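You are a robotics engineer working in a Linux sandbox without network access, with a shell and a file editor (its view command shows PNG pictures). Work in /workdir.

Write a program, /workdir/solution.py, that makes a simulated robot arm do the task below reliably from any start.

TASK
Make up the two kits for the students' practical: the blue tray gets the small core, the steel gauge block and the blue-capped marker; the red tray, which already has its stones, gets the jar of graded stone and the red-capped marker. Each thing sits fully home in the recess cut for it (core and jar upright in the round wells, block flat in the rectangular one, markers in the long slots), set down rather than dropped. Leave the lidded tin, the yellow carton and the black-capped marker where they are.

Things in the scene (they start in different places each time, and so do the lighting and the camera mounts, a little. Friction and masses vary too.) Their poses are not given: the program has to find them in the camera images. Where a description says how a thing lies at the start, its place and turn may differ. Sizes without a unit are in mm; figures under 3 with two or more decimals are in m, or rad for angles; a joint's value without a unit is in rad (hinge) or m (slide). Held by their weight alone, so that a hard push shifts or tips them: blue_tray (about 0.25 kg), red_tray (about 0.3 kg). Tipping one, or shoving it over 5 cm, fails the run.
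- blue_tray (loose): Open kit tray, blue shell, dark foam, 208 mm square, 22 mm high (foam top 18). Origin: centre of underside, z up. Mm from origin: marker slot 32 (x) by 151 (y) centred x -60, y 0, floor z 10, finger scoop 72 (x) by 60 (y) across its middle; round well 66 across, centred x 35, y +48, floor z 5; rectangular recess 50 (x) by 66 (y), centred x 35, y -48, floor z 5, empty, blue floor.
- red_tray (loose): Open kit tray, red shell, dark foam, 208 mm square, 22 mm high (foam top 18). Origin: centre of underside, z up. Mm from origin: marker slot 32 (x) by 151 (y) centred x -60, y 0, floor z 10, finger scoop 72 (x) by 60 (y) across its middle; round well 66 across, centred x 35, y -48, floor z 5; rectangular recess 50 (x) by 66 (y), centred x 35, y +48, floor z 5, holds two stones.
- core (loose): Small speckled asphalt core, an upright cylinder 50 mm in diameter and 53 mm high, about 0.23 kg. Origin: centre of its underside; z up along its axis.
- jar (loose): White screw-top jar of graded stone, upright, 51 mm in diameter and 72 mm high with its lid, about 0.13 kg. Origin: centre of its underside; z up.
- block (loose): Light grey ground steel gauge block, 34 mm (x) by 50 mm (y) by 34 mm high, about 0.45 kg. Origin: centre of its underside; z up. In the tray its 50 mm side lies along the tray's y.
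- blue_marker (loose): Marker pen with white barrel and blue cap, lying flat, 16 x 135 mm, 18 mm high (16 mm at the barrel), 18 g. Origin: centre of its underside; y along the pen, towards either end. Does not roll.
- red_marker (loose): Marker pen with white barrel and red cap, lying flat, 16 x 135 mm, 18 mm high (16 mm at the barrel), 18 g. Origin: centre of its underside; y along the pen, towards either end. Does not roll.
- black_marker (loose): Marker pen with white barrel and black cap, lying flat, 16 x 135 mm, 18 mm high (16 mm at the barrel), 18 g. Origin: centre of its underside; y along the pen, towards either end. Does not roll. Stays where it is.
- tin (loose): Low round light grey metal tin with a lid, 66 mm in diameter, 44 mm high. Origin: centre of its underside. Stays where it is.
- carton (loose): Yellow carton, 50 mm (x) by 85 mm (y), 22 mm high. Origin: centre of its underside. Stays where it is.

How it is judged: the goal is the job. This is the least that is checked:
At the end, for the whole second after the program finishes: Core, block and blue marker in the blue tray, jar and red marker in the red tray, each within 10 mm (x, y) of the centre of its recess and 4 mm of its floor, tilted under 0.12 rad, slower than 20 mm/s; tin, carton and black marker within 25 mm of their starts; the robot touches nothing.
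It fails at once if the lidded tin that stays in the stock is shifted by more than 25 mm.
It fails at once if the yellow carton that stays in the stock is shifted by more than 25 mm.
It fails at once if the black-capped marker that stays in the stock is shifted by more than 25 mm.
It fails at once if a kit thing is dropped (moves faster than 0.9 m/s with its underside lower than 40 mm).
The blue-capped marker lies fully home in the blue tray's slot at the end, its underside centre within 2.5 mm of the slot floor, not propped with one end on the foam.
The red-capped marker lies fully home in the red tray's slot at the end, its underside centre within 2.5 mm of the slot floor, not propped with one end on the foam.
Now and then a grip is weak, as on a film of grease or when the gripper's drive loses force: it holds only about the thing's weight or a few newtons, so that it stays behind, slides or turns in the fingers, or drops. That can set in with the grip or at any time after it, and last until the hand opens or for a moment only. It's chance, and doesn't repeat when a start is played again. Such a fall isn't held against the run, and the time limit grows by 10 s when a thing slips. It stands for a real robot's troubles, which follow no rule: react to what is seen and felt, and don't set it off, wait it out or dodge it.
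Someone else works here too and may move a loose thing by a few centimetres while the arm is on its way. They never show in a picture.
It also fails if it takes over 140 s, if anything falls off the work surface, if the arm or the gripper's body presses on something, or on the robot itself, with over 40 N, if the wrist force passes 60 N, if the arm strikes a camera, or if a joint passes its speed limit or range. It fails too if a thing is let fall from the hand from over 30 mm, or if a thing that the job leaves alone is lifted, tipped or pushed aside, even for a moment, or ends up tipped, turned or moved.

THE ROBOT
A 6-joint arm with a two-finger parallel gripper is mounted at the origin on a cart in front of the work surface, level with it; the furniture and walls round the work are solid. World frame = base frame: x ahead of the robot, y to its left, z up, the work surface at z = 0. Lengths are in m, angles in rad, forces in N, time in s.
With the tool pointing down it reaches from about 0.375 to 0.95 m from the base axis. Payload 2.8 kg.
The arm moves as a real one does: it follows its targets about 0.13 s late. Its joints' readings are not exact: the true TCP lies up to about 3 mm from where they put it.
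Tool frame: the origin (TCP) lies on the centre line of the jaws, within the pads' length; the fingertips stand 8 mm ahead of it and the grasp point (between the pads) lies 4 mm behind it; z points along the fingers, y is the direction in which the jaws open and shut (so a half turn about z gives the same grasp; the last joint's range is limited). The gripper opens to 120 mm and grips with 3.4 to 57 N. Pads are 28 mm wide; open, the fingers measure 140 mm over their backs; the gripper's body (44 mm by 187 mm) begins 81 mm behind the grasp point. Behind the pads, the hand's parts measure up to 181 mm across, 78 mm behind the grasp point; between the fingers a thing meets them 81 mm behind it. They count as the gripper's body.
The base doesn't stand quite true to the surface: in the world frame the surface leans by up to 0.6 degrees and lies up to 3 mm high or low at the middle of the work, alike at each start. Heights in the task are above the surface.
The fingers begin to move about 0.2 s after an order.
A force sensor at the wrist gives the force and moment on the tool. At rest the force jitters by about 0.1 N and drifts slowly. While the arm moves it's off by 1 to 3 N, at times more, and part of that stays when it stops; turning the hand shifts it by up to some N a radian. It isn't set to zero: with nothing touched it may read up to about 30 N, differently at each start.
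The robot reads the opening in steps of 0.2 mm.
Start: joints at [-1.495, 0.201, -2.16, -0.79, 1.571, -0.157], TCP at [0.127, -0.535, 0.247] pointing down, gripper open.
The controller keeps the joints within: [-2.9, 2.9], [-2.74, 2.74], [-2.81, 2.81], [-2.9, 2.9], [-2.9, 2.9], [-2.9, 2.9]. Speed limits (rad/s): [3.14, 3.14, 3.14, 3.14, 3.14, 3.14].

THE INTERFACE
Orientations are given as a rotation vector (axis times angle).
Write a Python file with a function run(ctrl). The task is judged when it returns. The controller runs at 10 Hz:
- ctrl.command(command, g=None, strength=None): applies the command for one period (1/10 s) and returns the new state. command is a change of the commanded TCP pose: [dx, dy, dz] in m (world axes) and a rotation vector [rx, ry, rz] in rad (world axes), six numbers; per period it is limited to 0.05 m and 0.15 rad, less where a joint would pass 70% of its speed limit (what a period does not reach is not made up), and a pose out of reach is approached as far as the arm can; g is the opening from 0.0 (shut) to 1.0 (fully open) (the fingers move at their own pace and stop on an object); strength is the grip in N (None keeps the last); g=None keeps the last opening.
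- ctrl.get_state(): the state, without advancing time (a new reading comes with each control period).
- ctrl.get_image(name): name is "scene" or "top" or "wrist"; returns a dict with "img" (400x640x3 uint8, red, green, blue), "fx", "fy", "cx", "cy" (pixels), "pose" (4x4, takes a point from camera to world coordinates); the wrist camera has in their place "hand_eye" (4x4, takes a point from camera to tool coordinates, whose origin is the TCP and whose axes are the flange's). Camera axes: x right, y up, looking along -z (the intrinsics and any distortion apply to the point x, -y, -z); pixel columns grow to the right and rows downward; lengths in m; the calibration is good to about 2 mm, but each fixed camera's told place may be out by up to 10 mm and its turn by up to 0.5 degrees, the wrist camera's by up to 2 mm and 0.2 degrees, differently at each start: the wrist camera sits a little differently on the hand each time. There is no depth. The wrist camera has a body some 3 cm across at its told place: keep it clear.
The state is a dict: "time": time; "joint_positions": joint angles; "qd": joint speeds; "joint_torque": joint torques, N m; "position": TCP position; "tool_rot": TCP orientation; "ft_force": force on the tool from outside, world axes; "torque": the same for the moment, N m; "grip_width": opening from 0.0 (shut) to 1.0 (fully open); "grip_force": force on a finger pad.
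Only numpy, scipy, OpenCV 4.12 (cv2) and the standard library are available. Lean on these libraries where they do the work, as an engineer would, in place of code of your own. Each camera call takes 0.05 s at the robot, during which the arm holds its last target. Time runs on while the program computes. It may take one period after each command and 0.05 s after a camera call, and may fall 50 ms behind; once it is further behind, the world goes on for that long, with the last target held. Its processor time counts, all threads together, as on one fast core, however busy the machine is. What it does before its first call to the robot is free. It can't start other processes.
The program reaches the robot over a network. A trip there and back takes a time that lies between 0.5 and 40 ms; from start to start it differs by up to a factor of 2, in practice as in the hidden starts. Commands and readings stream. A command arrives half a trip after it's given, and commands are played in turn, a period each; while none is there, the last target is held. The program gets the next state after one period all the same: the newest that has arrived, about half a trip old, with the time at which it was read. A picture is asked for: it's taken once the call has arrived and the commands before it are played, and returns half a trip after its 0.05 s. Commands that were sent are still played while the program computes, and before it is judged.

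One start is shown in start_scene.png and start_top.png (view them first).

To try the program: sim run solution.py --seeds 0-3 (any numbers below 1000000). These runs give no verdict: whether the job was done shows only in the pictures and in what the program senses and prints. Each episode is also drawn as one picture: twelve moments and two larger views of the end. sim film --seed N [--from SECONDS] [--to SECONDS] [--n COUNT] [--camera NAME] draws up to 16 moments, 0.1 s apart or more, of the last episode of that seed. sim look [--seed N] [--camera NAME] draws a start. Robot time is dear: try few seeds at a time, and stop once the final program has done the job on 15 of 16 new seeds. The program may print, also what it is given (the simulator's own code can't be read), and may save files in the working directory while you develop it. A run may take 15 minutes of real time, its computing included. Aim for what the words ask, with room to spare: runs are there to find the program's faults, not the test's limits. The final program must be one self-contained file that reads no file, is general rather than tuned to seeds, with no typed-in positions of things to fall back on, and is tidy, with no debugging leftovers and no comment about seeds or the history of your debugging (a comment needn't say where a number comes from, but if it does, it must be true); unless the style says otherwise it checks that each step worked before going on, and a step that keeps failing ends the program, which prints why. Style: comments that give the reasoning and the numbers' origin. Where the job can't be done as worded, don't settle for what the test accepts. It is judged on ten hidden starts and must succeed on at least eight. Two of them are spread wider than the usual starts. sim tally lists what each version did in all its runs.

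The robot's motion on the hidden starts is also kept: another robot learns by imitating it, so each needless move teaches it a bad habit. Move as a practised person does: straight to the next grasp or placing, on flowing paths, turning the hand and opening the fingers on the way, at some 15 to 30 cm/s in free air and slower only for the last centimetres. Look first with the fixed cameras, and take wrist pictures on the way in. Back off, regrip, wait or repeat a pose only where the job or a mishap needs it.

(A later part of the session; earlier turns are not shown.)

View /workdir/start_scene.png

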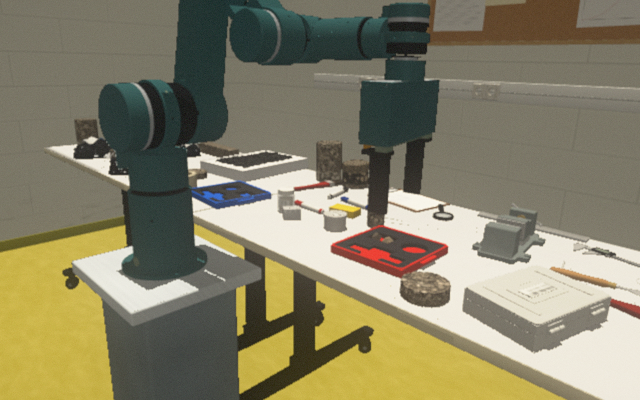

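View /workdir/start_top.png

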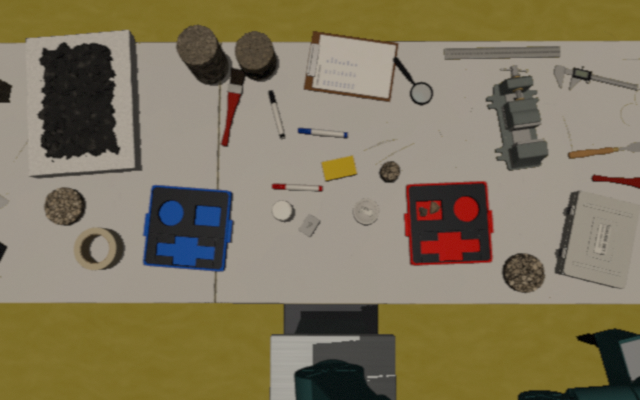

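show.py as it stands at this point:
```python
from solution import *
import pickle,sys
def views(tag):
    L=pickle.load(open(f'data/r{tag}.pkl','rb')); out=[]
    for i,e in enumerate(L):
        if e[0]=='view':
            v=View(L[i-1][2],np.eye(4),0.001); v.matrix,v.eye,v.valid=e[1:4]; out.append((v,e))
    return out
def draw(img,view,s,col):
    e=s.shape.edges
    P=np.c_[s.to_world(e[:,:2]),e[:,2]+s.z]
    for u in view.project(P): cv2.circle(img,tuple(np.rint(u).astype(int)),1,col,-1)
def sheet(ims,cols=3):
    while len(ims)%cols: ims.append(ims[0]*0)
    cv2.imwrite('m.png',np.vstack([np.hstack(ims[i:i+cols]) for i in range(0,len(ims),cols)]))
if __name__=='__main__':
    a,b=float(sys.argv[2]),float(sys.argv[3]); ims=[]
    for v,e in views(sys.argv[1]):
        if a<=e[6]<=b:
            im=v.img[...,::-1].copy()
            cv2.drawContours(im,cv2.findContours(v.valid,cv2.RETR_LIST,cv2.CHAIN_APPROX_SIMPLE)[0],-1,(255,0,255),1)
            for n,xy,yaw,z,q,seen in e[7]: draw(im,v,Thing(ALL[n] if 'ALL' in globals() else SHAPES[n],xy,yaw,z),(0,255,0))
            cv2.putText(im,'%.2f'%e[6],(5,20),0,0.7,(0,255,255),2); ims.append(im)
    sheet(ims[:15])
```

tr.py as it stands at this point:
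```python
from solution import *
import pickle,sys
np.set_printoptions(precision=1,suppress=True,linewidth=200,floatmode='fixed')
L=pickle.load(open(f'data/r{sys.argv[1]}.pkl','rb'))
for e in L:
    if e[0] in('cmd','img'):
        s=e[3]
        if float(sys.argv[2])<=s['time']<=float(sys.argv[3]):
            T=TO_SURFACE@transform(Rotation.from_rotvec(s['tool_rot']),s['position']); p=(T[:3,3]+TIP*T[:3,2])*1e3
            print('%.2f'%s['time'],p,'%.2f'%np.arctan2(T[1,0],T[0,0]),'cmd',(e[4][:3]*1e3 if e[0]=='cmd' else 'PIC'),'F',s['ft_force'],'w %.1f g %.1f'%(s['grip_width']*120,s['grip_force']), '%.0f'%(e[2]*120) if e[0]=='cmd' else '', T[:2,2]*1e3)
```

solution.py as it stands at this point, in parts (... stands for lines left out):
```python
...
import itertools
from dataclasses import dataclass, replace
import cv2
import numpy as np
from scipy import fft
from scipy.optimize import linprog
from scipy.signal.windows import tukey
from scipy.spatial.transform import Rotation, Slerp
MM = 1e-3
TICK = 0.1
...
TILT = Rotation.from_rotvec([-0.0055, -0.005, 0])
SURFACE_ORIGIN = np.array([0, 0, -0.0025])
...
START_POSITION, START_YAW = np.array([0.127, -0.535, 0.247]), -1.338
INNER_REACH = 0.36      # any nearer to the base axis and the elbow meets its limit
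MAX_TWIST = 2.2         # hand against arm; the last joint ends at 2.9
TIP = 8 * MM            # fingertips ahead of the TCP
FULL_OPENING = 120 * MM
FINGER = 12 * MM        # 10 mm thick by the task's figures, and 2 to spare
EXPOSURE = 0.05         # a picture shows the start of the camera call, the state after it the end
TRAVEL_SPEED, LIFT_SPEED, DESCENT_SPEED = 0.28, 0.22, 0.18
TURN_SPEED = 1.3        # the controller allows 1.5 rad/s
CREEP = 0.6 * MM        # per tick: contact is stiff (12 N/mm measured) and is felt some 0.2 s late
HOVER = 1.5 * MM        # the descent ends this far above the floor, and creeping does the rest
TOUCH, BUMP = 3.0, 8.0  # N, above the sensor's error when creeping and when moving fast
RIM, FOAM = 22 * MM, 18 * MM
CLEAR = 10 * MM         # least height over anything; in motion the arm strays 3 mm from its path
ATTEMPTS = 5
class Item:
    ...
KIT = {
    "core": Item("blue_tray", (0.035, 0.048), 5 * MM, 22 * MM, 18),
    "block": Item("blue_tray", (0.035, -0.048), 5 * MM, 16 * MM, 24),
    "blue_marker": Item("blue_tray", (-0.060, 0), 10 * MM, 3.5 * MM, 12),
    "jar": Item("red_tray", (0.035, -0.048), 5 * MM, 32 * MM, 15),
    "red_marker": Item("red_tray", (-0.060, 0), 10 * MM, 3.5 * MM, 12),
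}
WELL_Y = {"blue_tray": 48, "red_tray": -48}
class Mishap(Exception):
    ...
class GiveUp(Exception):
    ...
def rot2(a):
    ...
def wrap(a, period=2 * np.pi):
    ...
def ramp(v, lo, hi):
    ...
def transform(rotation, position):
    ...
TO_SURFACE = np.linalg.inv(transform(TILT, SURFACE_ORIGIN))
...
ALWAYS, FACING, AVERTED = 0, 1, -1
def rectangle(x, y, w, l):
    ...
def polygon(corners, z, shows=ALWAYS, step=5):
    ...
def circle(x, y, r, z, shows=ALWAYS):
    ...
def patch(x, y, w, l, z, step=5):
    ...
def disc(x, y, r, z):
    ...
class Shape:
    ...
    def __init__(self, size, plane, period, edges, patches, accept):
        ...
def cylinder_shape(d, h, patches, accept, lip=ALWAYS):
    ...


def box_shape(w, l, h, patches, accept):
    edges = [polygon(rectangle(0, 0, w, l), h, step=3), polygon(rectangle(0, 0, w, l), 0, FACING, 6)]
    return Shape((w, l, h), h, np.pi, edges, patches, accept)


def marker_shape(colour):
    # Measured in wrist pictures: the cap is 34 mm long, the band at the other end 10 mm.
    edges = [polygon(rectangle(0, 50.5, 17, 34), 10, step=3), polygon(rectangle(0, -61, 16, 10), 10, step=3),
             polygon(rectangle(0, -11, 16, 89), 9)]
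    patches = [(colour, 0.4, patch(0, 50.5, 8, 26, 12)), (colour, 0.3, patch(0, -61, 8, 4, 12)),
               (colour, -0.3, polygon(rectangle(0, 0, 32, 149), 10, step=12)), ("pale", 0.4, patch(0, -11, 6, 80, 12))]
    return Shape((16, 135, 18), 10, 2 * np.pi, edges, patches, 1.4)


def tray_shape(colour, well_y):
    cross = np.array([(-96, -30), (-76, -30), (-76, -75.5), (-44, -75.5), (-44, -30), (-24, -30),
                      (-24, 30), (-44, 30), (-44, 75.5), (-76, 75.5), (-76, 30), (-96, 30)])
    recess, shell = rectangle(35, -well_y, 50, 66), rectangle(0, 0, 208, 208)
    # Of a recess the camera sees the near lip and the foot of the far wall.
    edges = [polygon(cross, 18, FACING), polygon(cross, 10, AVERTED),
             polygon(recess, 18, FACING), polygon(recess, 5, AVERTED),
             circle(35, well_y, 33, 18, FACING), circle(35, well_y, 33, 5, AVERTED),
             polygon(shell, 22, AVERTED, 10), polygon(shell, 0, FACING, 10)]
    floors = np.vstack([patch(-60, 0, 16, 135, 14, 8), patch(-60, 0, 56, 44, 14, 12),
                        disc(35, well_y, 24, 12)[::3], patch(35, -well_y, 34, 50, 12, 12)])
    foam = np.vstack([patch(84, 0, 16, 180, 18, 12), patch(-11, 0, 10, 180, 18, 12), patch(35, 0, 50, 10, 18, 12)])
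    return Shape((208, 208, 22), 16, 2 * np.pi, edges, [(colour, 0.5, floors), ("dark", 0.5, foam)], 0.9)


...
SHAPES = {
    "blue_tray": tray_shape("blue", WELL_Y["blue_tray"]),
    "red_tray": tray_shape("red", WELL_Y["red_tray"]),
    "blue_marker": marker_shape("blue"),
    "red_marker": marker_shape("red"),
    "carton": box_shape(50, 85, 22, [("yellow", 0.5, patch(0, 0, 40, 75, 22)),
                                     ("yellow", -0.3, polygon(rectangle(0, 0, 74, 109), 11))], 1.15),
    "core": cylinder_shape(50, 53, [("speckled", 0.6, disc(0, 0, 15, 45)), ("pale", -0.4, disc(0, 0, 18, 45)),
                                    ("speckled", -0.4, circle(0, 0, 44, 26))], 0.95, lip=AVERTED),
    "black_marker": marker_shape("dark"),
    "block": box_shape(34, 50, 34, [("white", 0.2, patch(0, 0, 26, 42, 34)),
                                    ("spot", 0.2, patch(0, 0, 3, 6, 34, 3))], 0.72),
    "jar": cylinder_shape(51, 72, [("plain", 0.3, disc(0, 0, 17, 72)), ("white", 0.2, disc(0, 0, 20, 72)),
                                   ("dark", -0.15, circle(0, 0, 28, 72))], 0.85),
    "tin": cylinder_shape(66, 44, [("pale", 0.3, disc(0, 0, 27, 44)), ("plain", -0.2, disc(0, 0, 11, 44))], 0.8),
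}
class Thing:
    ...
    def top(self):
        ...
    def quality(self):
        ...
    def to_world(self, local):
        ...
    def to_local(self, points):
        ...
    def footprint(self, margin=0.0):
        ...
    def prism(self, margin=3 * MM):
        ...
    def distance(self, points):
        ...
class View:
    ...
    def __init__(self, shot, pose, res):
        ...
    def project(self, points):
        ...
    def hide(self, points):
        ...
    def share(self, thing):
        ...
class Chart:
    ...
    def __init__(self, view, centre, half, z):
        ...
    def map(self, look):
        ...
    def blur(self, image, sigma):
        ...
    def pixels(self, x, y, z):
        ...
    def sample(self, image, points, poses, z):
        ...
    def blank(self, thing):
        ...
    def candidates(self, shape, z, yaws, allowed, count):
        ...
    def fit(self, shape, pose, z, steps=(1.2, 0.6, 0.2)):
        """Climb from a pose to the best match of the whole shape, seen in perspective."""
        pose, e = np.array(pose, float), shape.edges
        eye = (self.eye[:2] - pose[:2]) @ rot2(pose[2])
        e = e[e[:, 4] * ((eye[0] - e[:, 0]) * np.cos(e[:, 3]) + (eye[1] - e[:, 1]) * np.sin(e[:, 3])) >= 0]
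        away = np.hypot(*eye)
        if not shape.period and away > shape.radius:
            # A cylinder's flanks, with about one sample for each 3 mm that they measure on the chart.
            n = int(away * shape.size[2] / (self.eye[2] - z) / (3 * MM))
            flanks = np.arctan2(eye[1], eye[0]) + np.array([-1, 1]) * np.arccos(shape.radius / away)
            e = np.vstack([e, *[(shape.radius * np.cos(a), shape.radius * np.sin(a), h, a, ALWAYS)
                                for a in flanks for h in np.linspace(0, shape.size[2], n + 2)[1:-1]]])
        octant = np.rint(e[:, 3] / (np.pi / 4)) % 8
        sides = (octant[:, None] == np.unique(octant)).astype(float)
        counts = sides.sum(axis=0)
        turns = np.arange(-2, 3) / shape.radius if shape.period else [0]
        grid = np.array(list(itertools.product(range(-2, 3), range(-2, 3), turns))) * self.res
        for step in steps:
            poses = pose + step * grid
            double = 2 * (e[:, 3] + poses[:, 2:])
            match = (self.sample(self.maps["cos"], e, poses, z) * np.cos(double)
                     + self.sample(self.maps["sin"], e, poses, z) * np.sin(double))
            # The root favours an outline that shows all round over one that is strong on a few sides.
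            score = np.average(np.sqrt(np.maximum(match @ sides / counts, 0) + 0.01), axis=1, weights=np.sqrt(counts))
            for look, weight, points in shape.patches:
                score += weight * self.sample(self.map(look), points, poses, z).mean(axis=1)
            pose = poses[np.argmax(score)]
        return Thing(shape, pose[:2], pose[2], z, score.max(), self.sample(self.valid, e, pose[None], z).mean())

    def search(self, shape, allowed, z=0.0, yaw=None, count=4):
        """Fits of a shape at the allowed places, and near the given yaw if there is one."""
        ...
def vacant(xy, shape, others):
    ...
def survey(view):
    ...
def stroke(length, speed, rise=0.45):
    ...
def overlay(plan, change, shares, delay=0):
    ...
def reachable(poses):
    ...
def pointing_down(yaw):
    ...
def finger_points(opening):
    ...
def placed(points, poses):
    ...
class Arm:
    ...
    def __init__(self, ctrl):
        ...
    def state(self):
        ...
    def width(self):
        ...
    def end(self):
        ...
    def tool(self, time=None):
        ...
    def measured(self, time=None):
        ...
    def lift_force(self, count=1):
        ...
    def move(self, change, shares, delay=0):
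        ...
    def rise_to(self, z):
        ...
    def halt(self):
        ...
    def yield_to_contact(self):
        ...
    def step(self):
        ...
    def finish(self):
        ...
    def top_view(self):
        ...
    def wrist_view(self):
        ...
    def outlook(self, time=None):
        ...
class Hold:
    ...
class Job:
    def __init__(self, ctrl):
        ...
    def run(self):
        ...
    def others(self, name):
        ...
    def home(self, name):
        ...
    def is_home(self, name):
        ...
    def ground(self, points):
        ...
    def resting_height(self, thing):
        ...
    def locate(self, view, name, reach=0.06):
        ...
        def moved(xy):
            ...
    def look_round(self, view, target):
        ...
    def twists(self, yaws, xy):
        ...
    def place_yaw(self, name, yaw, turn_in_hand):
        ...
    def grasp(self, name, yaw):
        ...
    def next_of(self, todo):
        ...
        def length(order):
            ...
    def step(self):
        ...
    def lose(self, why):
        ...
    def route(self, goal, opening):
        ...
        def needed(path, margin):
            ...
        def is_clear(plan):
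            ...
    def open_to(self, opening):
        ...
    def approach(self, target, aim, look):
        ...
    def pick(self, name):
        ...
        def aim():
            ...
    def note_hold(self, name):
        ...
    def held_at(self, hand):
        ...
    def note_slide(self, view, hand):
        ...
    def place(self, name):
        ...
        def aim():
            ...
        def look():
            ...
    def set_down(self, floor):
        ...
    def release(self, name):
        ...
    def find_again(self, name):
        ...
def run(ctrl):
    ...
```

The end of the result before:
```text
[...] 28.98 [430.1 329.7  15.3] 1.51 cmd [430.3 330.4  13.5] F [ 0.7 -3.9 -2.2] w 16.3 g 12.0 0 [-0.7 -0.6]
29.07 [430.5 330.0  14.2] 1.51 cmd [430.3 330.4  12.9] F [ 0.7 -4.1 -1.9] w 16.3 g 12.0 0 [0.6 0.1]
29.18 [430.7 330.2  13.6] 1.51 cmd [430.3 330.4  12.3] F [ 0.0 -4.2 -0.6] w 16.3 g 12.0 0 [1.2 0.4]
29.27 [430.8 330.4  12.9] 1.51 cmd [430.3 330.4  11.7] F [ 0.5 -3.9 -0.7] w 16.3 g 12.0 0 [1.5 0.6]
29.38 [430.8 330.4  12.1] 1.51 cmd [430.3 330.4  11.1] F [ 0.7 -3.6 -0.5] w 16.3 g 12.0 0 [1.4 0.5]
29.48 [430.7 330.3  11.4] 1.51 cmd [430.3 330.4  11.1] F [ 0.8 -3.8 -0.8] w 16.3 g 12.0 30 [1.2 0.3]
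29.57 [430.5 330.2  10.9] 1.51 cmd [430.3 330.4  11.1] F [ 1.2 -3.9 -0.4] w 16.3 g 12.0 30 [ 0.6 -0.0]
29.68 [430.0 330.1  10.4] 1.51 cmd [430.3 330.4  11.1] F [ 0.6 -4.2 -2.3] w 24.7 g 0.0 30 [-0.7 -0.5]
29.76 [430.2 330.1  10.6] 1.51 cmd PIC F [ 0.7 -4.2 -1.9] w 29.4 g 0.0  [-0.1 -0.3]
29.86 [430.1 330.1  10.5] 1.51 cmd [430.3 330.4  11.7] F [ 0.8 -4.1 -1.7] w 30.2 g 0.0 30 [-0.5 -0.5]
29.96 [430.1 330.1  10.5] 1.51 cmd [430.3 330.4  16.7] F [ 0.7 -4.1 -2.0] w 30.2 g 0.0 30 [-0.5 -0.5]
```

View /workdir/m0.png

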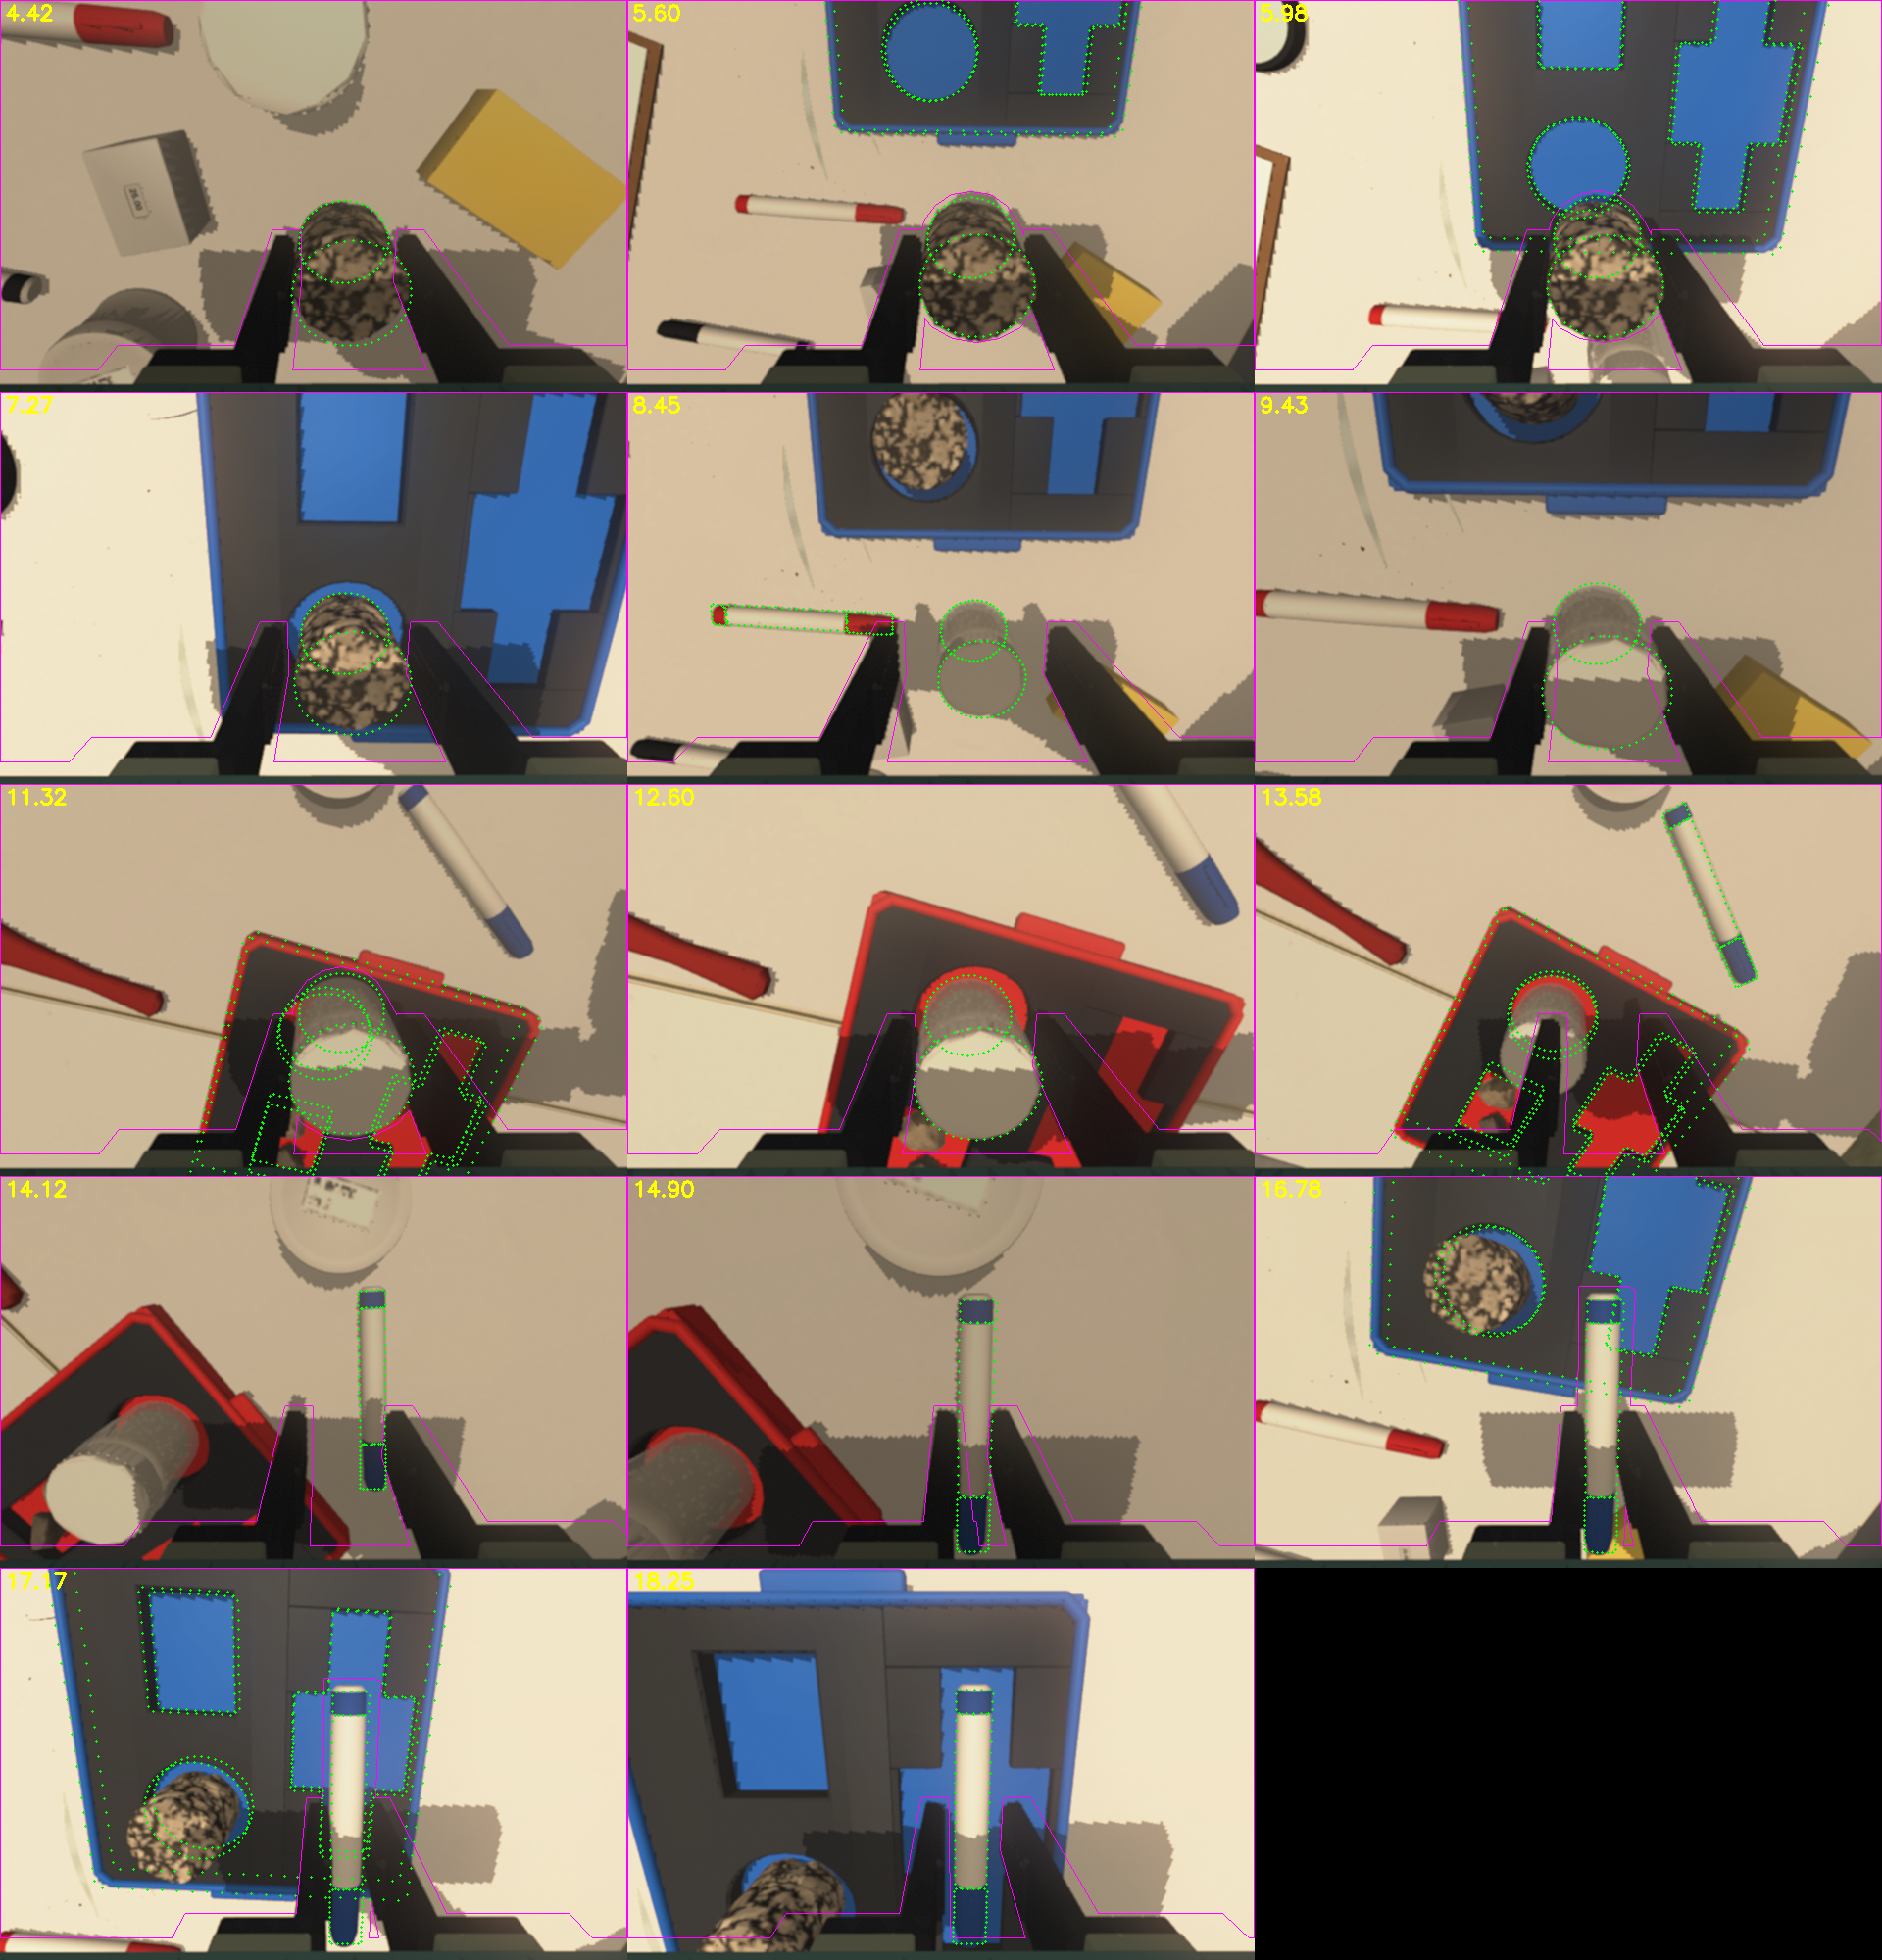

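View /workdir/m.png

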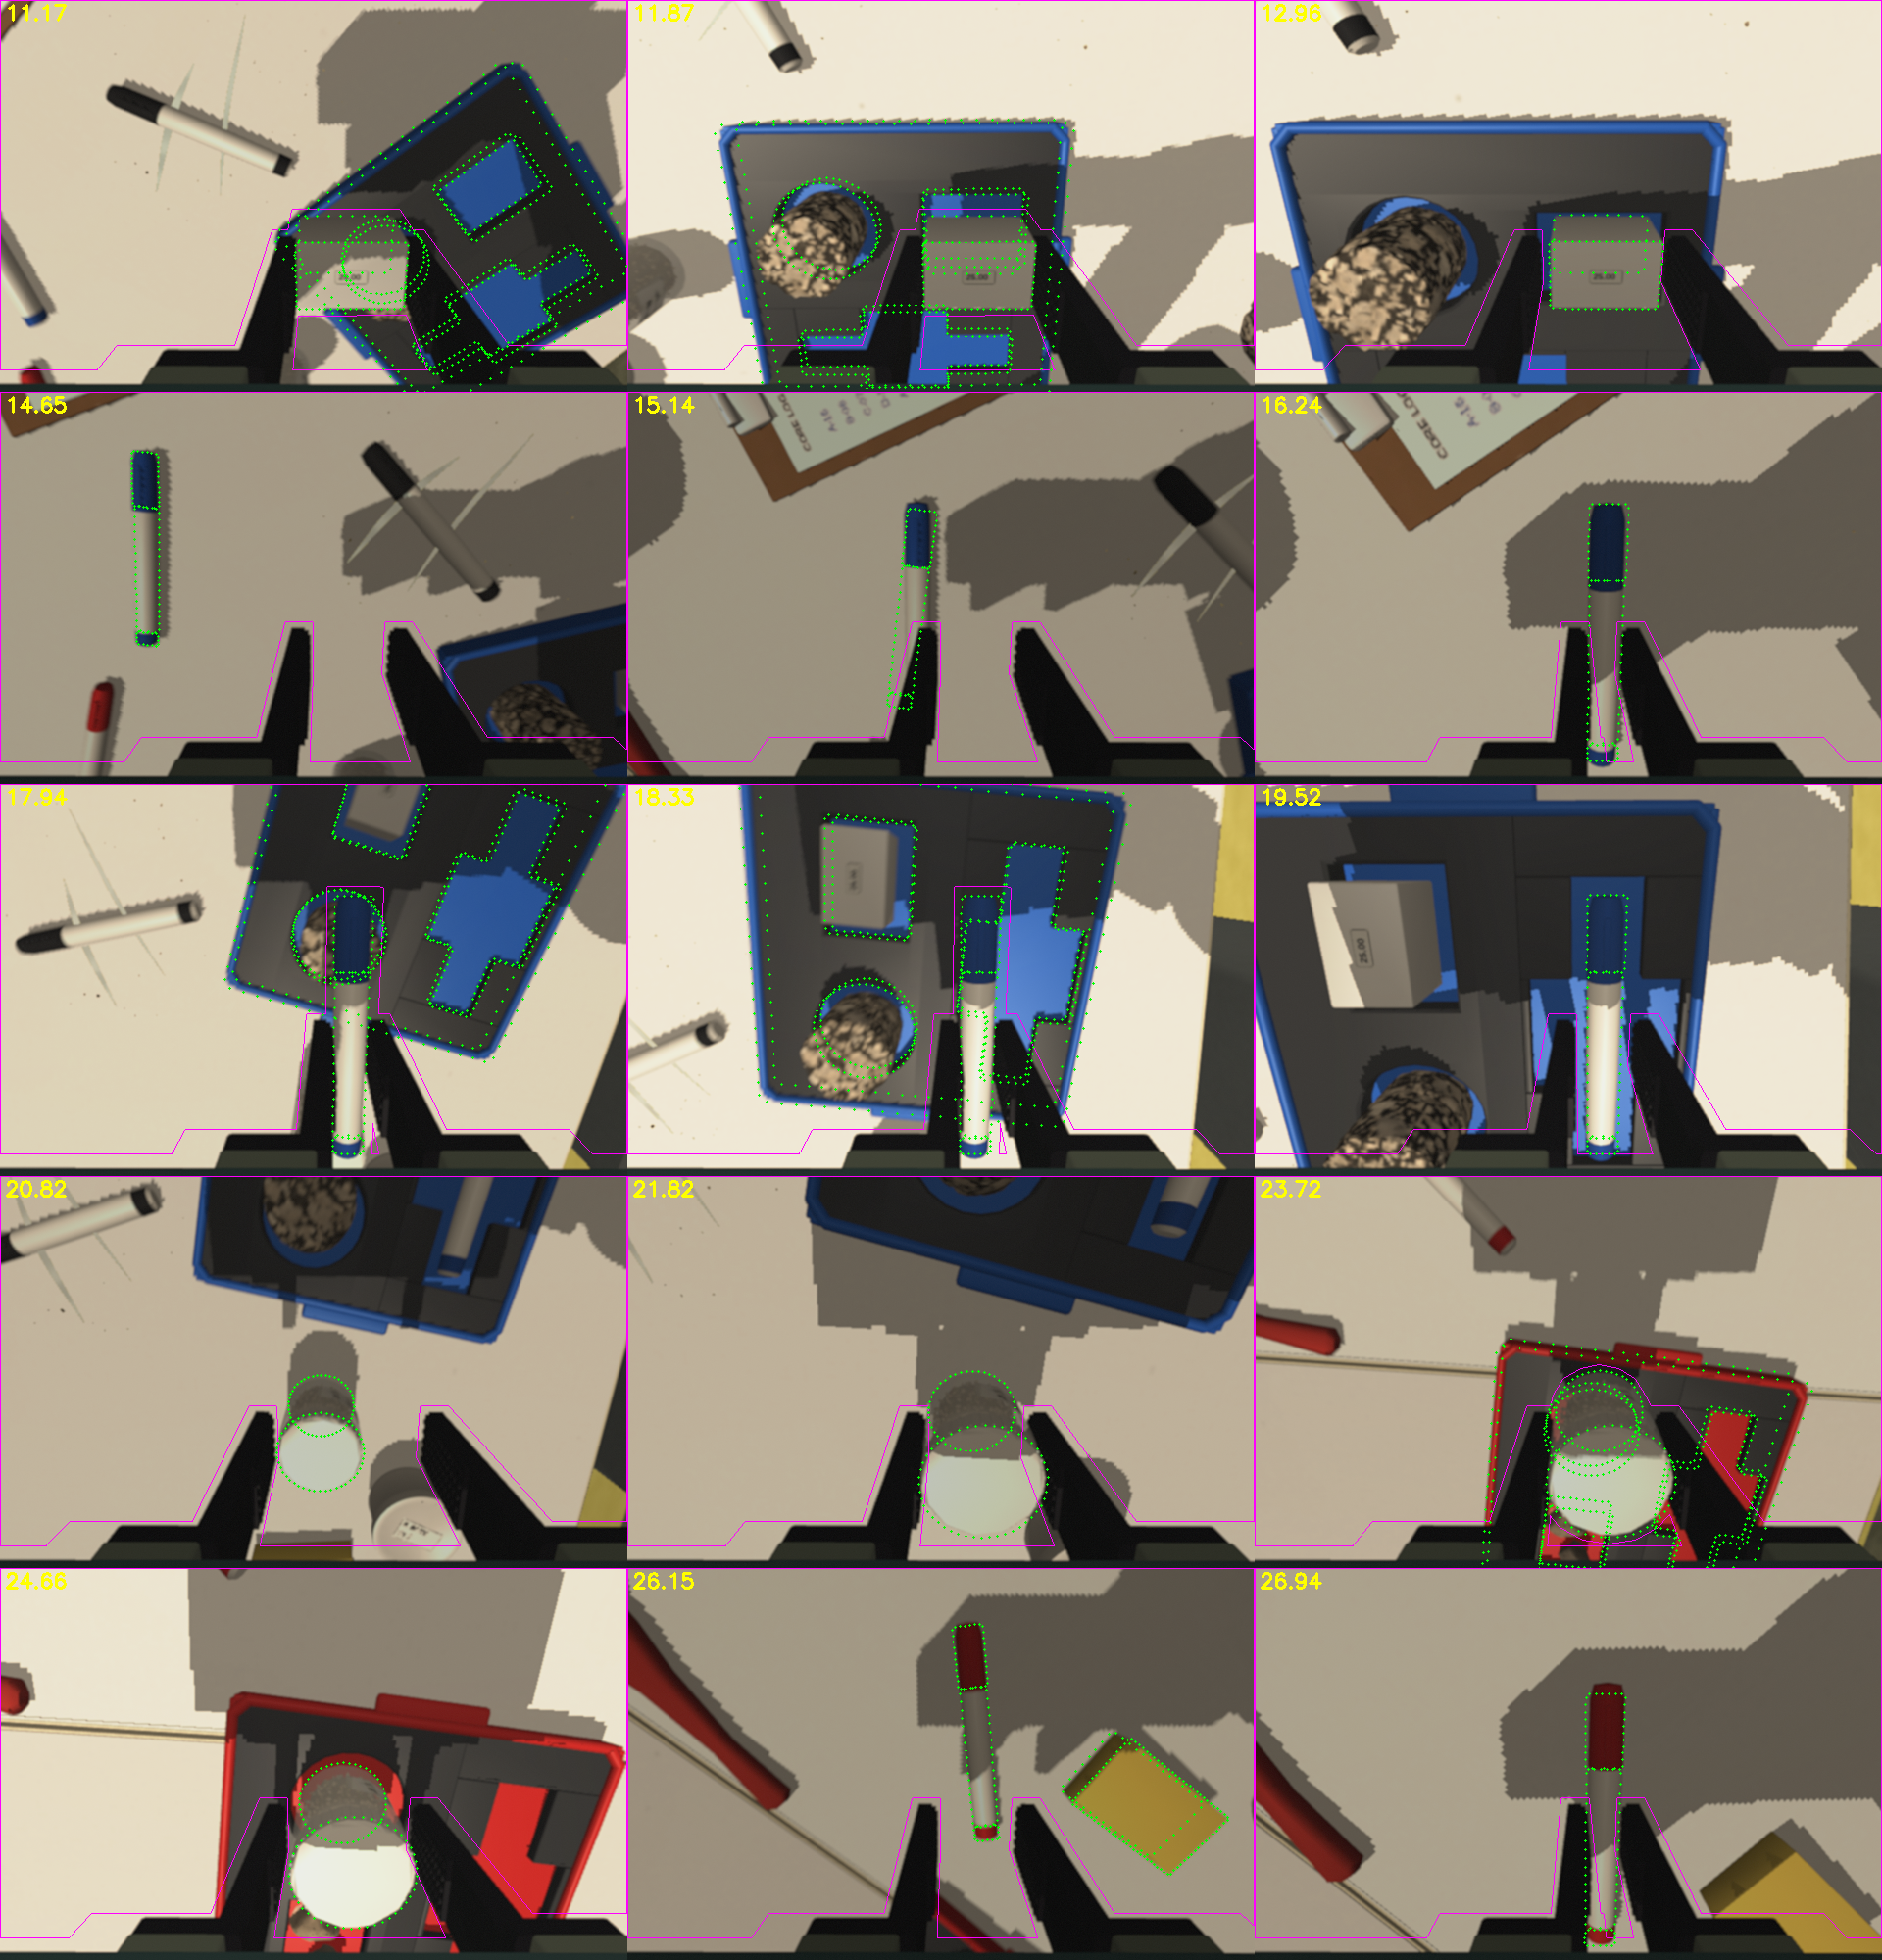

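```bash
cd /workdir; cat > t4.py <<'E'
from show import *
ims=[]
for tag,ts in (('218759470',(10.18,11.77,12.72,13.70)),('218941504',(9.43,11.32,12.60)),('218939048',(21.82,23.72,24.66)),('218941504',(4.42,5.6,5.98,7.27)),('218939048',(16.24,))):
    for v,e in views(tag):
        if min(abs(e[6]-t) for t in ts)<0.02:
            im=cv2.resize(v.img[170:380,280:440,::-1],None,fx=2.4,fy=2.4,interpolation=cv2.INTER_CUBIC)
            for y in range(0,504,48): im[y,::4]=(0,255,0)
            cv2.putText(im,'%.2f'%e[6],(5,20),0,0.7,(0,255,255),2); ims.append(im)
sheet(ims,5)
E
python3 t4.py; python3 tr.py 218941504 9.2 12.7
```

View /workdir/m.png

```text
9.25 [506.9 -71.8  32.4] -1.34 cmd [506.9 -71.1  32.0] F [ 1.1 -4.6 -1.7] w 63.3 g 0.0 0 [1.0 0.7]
9.35 [507.1 -71.5  32.2] -1.34 cmd [506.9 -71.1  32.0] F [ 0.8 -5.1 -1.6] w 49.2 g 15.0 0 [1.4 0.3]
9.43 [507.2 -71.5  32.2] -1.34 cmd PIC F [ 0.5 -4.8  0.4] w 49.2 g 15.0  [ 1.6 -0.1]
9.53 [507.1 -71.1  32.0] -1.34 cmd [506.9 -71.1  32.7] F [ 1.0 -4.0 -1.6] w 49.2 g 6.9 0 [1.5 1.1]
9.63 [507.0 -71.1  31.9] -1.34 cmd [506.9 -71.1  38.4] F [ 1.1 -4.4 -2.1] w 49.2 g 4.4 0 [1.1 0.7]
9.73 [506.7 -71.0  33.0] -1.34 cmd [507.0 -70.3  51.3] F [ 0.7 -4.6 -3.3] w 49.2 g 4.3 0 [-0.9  1.3]
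9.83 [508.8 -71.2  43.1] -1.34 cmd [507.3 -63.8  69.1] F [ 1.2 -5.3 -4.0] w 49.2 g 4.4 0 [1.0 0.6]
9.93 [510.5 -67.8  59.1] -1.34 cmd [508.0 -48.5  87.0] F [ 1.2 -5.3 -4.0] w 49.2 g 4.4 0 [ 4.4 -0.7]
10.03 [511.5 -56.9  77.0] -1.34 cmd [509.1 -25.6  99.8] F [ 1.0 -5.9 -3.3] w 49.2 g 4.3 0 [ 6.2 -1.0]
10.13 [513.2 -38.2  92.8] -1.34 cmd [510.3   0.5 105.5] F [ 1.3 -5.6 -2.4] w 49.2 g 4.3 0 [ 9.0 -1.1]
10.23 [514.4 -14.1 102.6] -1.34 cmd [511.5  26.5 106.2] F [ 1.1 -5.3 -0.9] w 49.2 g 4.3 0 [10.2 -0.4]
10.33 [513.1  12.2 105.1] -1.34 cmd [512.8  52.5 106.2] F [ 1.9 -5.5 -3.1] w 49.2 g 4.3 0 [5.7 0.8]
10.43 [511.0  38.6 104.0] -1.34 cmd [514.0  78.5 106.2] F [ 0.4 -4.7 -3.2] w 49.2 g 4.3 0 [-1.4  1.7]
10.53 [513.5  64.5 106.4] -1.34 cmd [515.2 104.6 106.2] F [ 1.1 -5.3 -3.9] w 49.2 g 4.3 0 [3.4 1.7]
10.63 [515.6  90.4 108.4] -1.34 cmd [516.4 130.6 106.2] F [ 1.3 -5.0 -3.8] w 49.2 g 4.3 0 [7.1 1.5]
10.73 [516.6 116.4 108.4] -1.34 cmd [517.7 156.6 106.2] F [ 0.3 -5.0 -3.7] w 49.2 g 4.3 0 [6.6 1.8]
10.83 [517.7 142.4 108.4] -1.34 cmd [518.9 182.7 105.8] F [-0.3 -3.6 -3.0] w 49.2 g 4.3 0 [6.5 2.1]
10.93 [519.0 168.5 108.1] -1.34 cmd [520.1 208.7 102.0] F [ 0.9 -4.6 -2.3] w 49.2 g 4.3 0 [6.6 2.4]
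11.03 [520.6 194.6 106.2] -1.34 cmd [521.4 234.7  93.2] F [ 0.0 -5.4 -2.0] w 49.2 g 4.3 0 [7.7 3.0]
11.13 [522.0 220.7 100.3] -1.34 cmd [522.5 257.7  80.0] F [ 0.8 -4.4 -2.6] w 49.2 g 4.3 0 [8.1 3.7]
11.23 [521.4 244.6  88.1] -1.34 cmd [523.2 273.0  65.0] F [ 0.8 -3.6 -2.8] w 49.2 g 4.3 0 [0.1 2.1]
11.32 [521.1 260.7  75.9] -1.34 cmd PIC F [ 1.1 -1.8 -2.9] w 49.2 g 4.3  [-3.2  1.3]
11.42 [519.9 270.2  65.7] -1.34 cmd [523.5 279.8  52.5] F [-0.1 -4.3 -4.7] w 49.2 g 4.3 0 [-7.2 -0.5]
11.52 [523.7 276.2  59.7] -1.34 cmd [523.8 282.0  46.7] F [ 1.8 -4.8 -2.4] w 49.2 g 4.4 0 [1.9 1.2]
11.62 [522.6 279.6  49.6] -1.34 cmd [523.8 282.4  43.1] F [-0.2 -4.7 -4.3] w 49.2 g 4.3 0 [-3.0 -0.4]
11.72 [523.1 281.3  44.6] -1.34 cmd [523.8 282.4  42.0] F [ 1.0 -5.2 -3.4] w 49.2 g 4.3 0 [-2.0 -0.2]
11.82 [523.5 281.7  42.3] -1.34 cmd [523.8 282.4  41.4] F [ 0.8 -4.7 -3.5] w 49.2 g 4.3 0 [-1.0 -0.5]
11.92 [523.8 281.9  41.6] -1.34 cmd [523.8 282.4  40.8] F [ 0.6 -4.7 -3.2] w 49.2 g 4.3 0 [ 0.1 -0.1]
12.02 [523.9 282.1  41.0] -1.34 cmd [523.8 282.4  40.2] F [ 1.1 -5.0 -3.2] w 49.2 g 4.3 0 [0.5 0.0]
12.12 [523.9 282.2  40.3] -1.34 cmd [523.8 282.4  39.6] F [ 0.8 -4.7 -2.9] w 49.2 g 4.3 0 [0.4 0.2]
12.22 [524.2 282.3  40.0] -1.34 cmd [523.8 282.4  39.0] F [ 0.9 -4.8 -1.4] w 49.2 g 4.3 0 [1.5 0.4]
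12.32 [524.2 282.4  39.4] -1.34 cmd [523.8 282.4  39.0] F [ 0.9 -4.8 -1.4] w 49.2 g 4.3 63 [1.5 0.4]
12.42 [524.2 282.3  39.0] -1.34 cmd [523.8 282.4  39.0] F [ 1.1 -5.0 -1.2] w 49.2 g 4.3 63 [1.2 0.2]
12.52 [523.9 282.3  38.7] -1.34 cmd [523.8 282.4  39.0] F [ 0.5 -4.6 -1.5] w 57.6 g 0.0 63 [ 0.4 -0.0]
12.60 [524.0 282.3  38.7] -1.34 cmd PIC F [ 0.8 -4.8 -1.4] w 62.3 g 0.0  [0.6 0.0]
12.70 [523.9 282.3  38.6] -1.34 cmd [523.8 282.4  39.6] F [ 0.6 -4.6 -1.4] w 63.1 g 0.0 63 [0.4 0.0]
```

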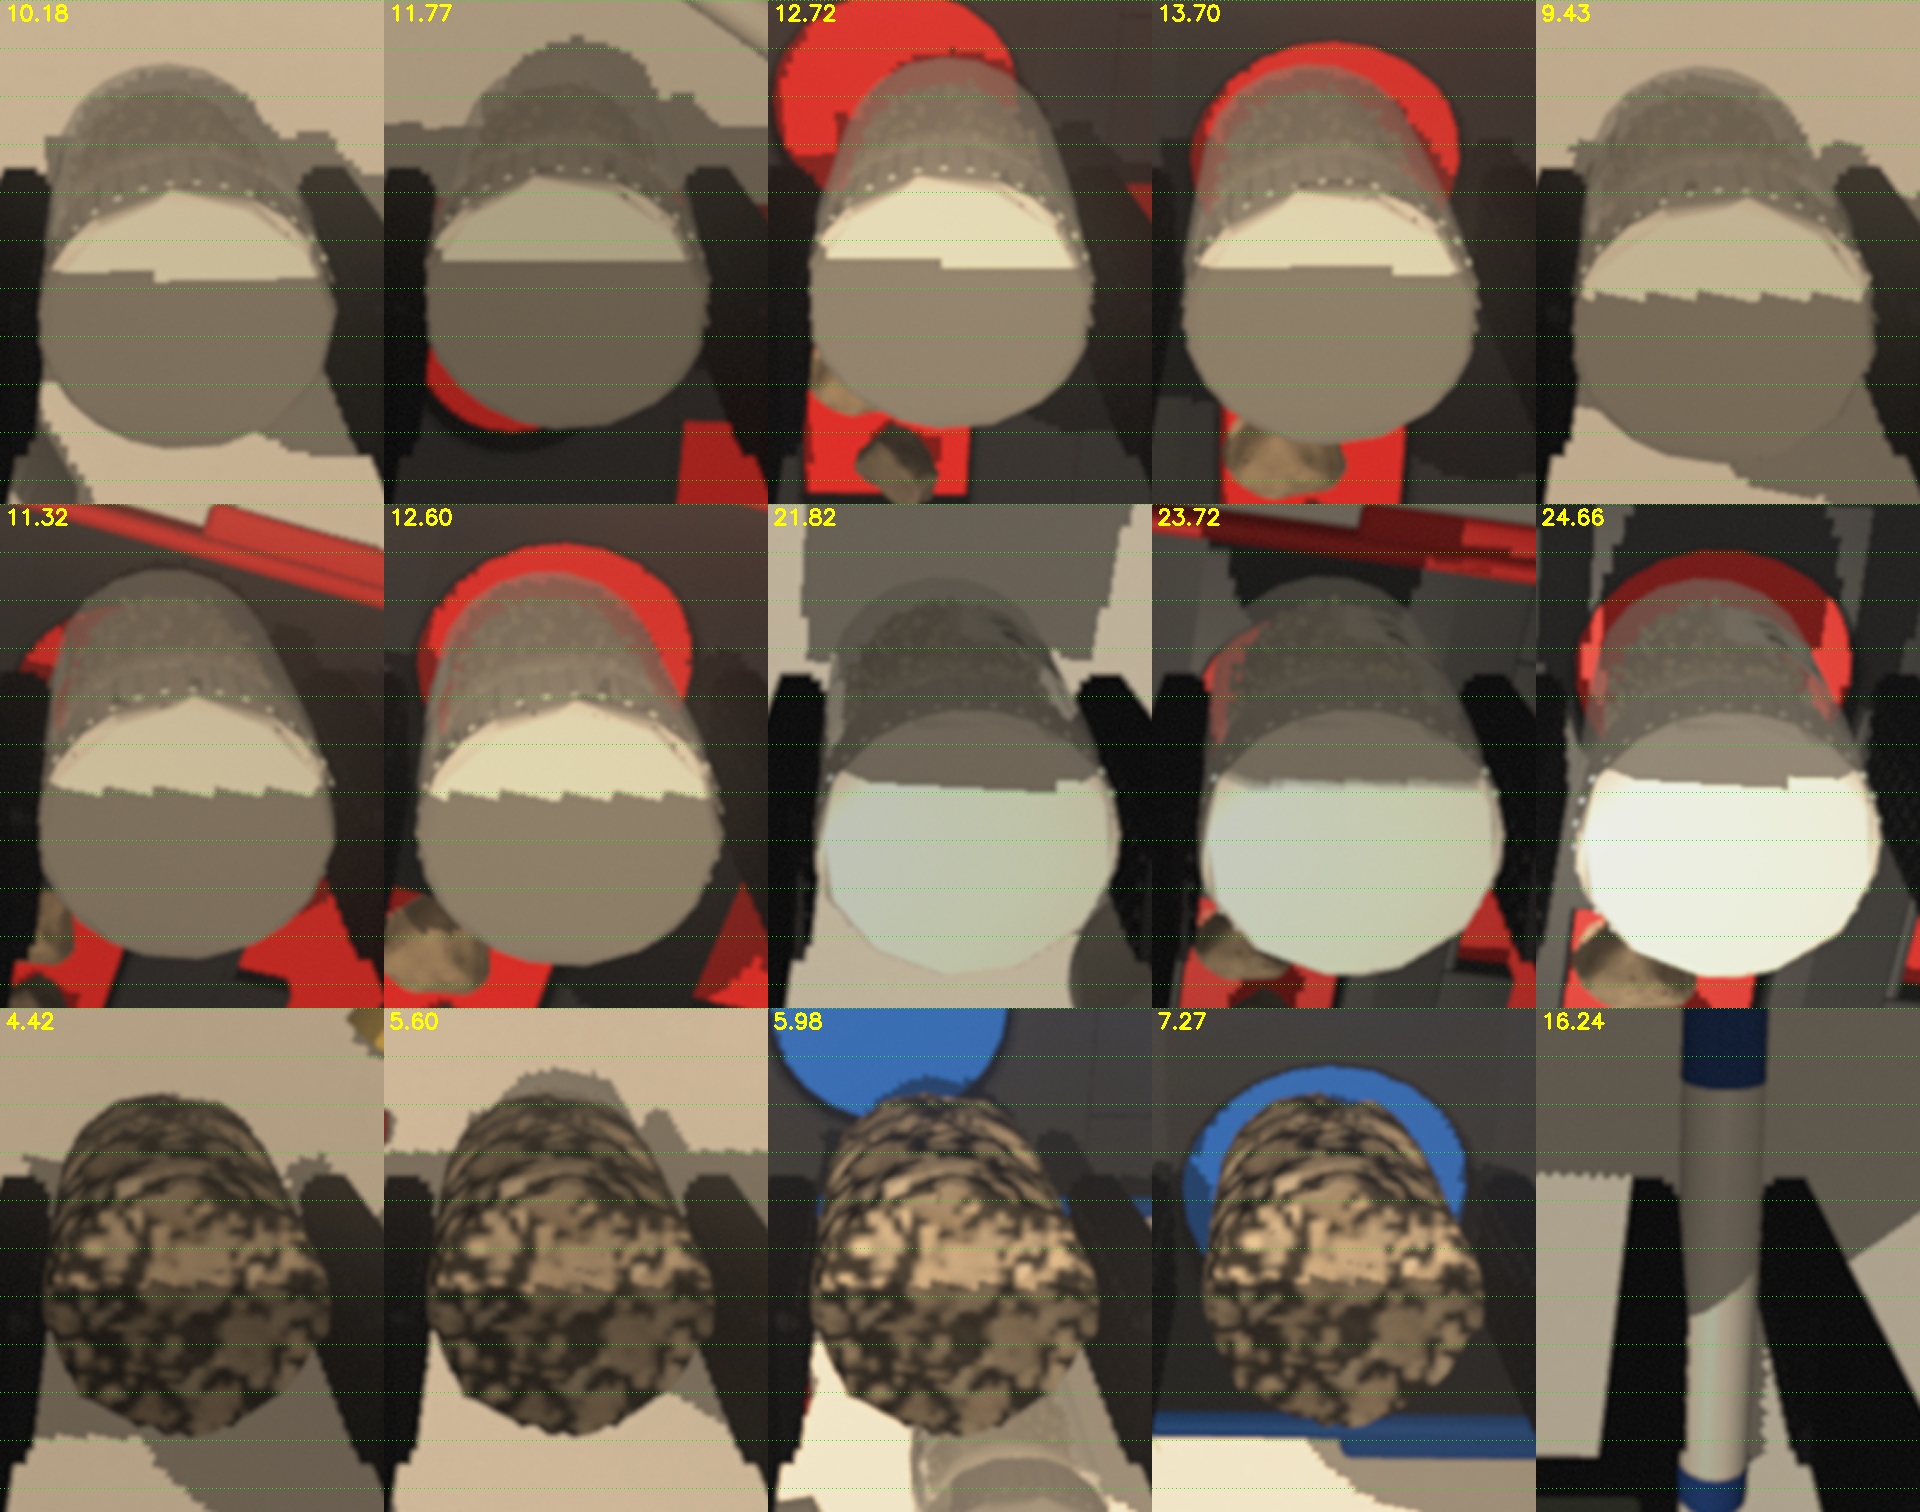

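```bash
cd /workdir; python3 - <<'E'
s=open('solution.py').read()
def rep(a,b):
    global s
    assert a in s,a
    s=s.replace(a,b)
def between(a,b,new):
    global s
    i=s.index(a); j=s.index(b,i); s=s[:i]+new+s[j:]
between("def marker_shape","    patches = [(colour, 0.4",'''def marker_shape(colour,C=32,B1=-55,B2=-65):
    # Measured in wrist pictures: the cap starts at y = 32, and a band of its colour lies from -55 to -65.
    def over(y, normal):    # a border that runs over the round barrel
        return [(x, y, 8 + np.sqrt(64 - x * x), normal, ALWAYS) for x in (-4.5, -3, -1.5, 0, 1.5, 3, 4.5)]

    flanks = [(8 * side, y, 8, (side < 0) * np.pi, ALWAYS) for side in (-1, 1) for y in range(-64, 61, 3)]
    tip = [(x, 67.5, 9, np.pi / 2, ALWAYS) for x in (-3, -1.5, 0, 1.5, 3)]
    edges = [flanks, tip, over(C, -np.pi / 2), over(B1, np.pi / 2), over(B2, -np.pi / 2)]
''')
rep("def tray_shape(colour, well_y):","def tray_shape(colour, well_y,S=208):"); rep("rectangle(0, 0, 208, 208)","rectangle(0, 0, S, S)")
rep('''                score += weight * self.sample(self.map(look), points, poses, z).mean(axis=1)
            pose = poses[np.argmax(score)]
        return Thing(shape, pose[:2], pose[2], z, score.max(), self''','''                score += weight * self.sample(self.map(look), points, poses, z).mean(axis=1)
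                hidden += abs(weight) * (1 - self.sample(self.valid, points, poses, z).mean(axis=1))
            # Hidden patches get the benefit of the doubt here, or the fit would creep out from behind a finger.
            best = np.argmax(score + 0.9 * hidden)
            pose = poses[best]
        return Thing(shape, pose[:2], pose[2], z, score[best], self''')
rep("            for look, weight, points in shape.patches:\n                score","            hidden = 0\n            for look, weight, points in shape.patches:\n                score")
open('solution.py','w').write(s)
E
cat > t5.py <<'E'
from show import *
M=[];T=[]
for tag in ('218941504','218939048'):
    for v,e in views(tag):
        for n,xy,yaw,z,q,seen in e[7]:
            if 'marker' in n and z<0.002: M.append((n,Chart(v,xy,0.1,z+0.01),(*xy,yaw),z))
            if 'tray' in n: T.append((n,Chart(v,xy,0.17,0.016),(*xy,yaw),z))
print(len(M),len(T))
def sc(**k):
    sh={n:marker_shape(n.split('_')[0].replace('black','dark'),**k) for n in SHAPES if 'marker' in n}
    return np.mean([c.fit(sh[n],p,z).score for n,c,p,z in M])
R=[(sc(C=c,B1=b,B2=b-w),c,b,w) for c in range(29,37) for b in range(-58,-51) for w in (8,9,10,11)]
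print(sorted(R)[-8:])
for S in (202,204,205,206,207,208,210): print(S,np.mean([c.fit(tray_shape(n.split('_')[0],WELL_Y[n],S),p,z).score for n,c,p,z in T]))
E
python3 t5.py
```

```text
15 20
[(np.float64(1.8220004997529948), 31, -56, 8), (np.float64(1.8225075596951954), 30, -55, 9), (np.float64(1.822920691589102), 30, -55, 10), (np.float64(1.8235416173923378), 30, -56, 10), (np.float64(1.8279749631060025), 31, -55, 10), (np.float64(1.8283833690476086), 31, -56, 9), (np.float64(1.8302228421463302), 30, -56, 9), (np.float64(1.8336703957435314), 31, -55, 9)]
202 1.0714108983063106
204 1.0820019452062701
205 1.0927963864958326
206 1.097285002045573
207 1.0968053640034265
208 1.088299469552244
210 1.0593135028759755
```

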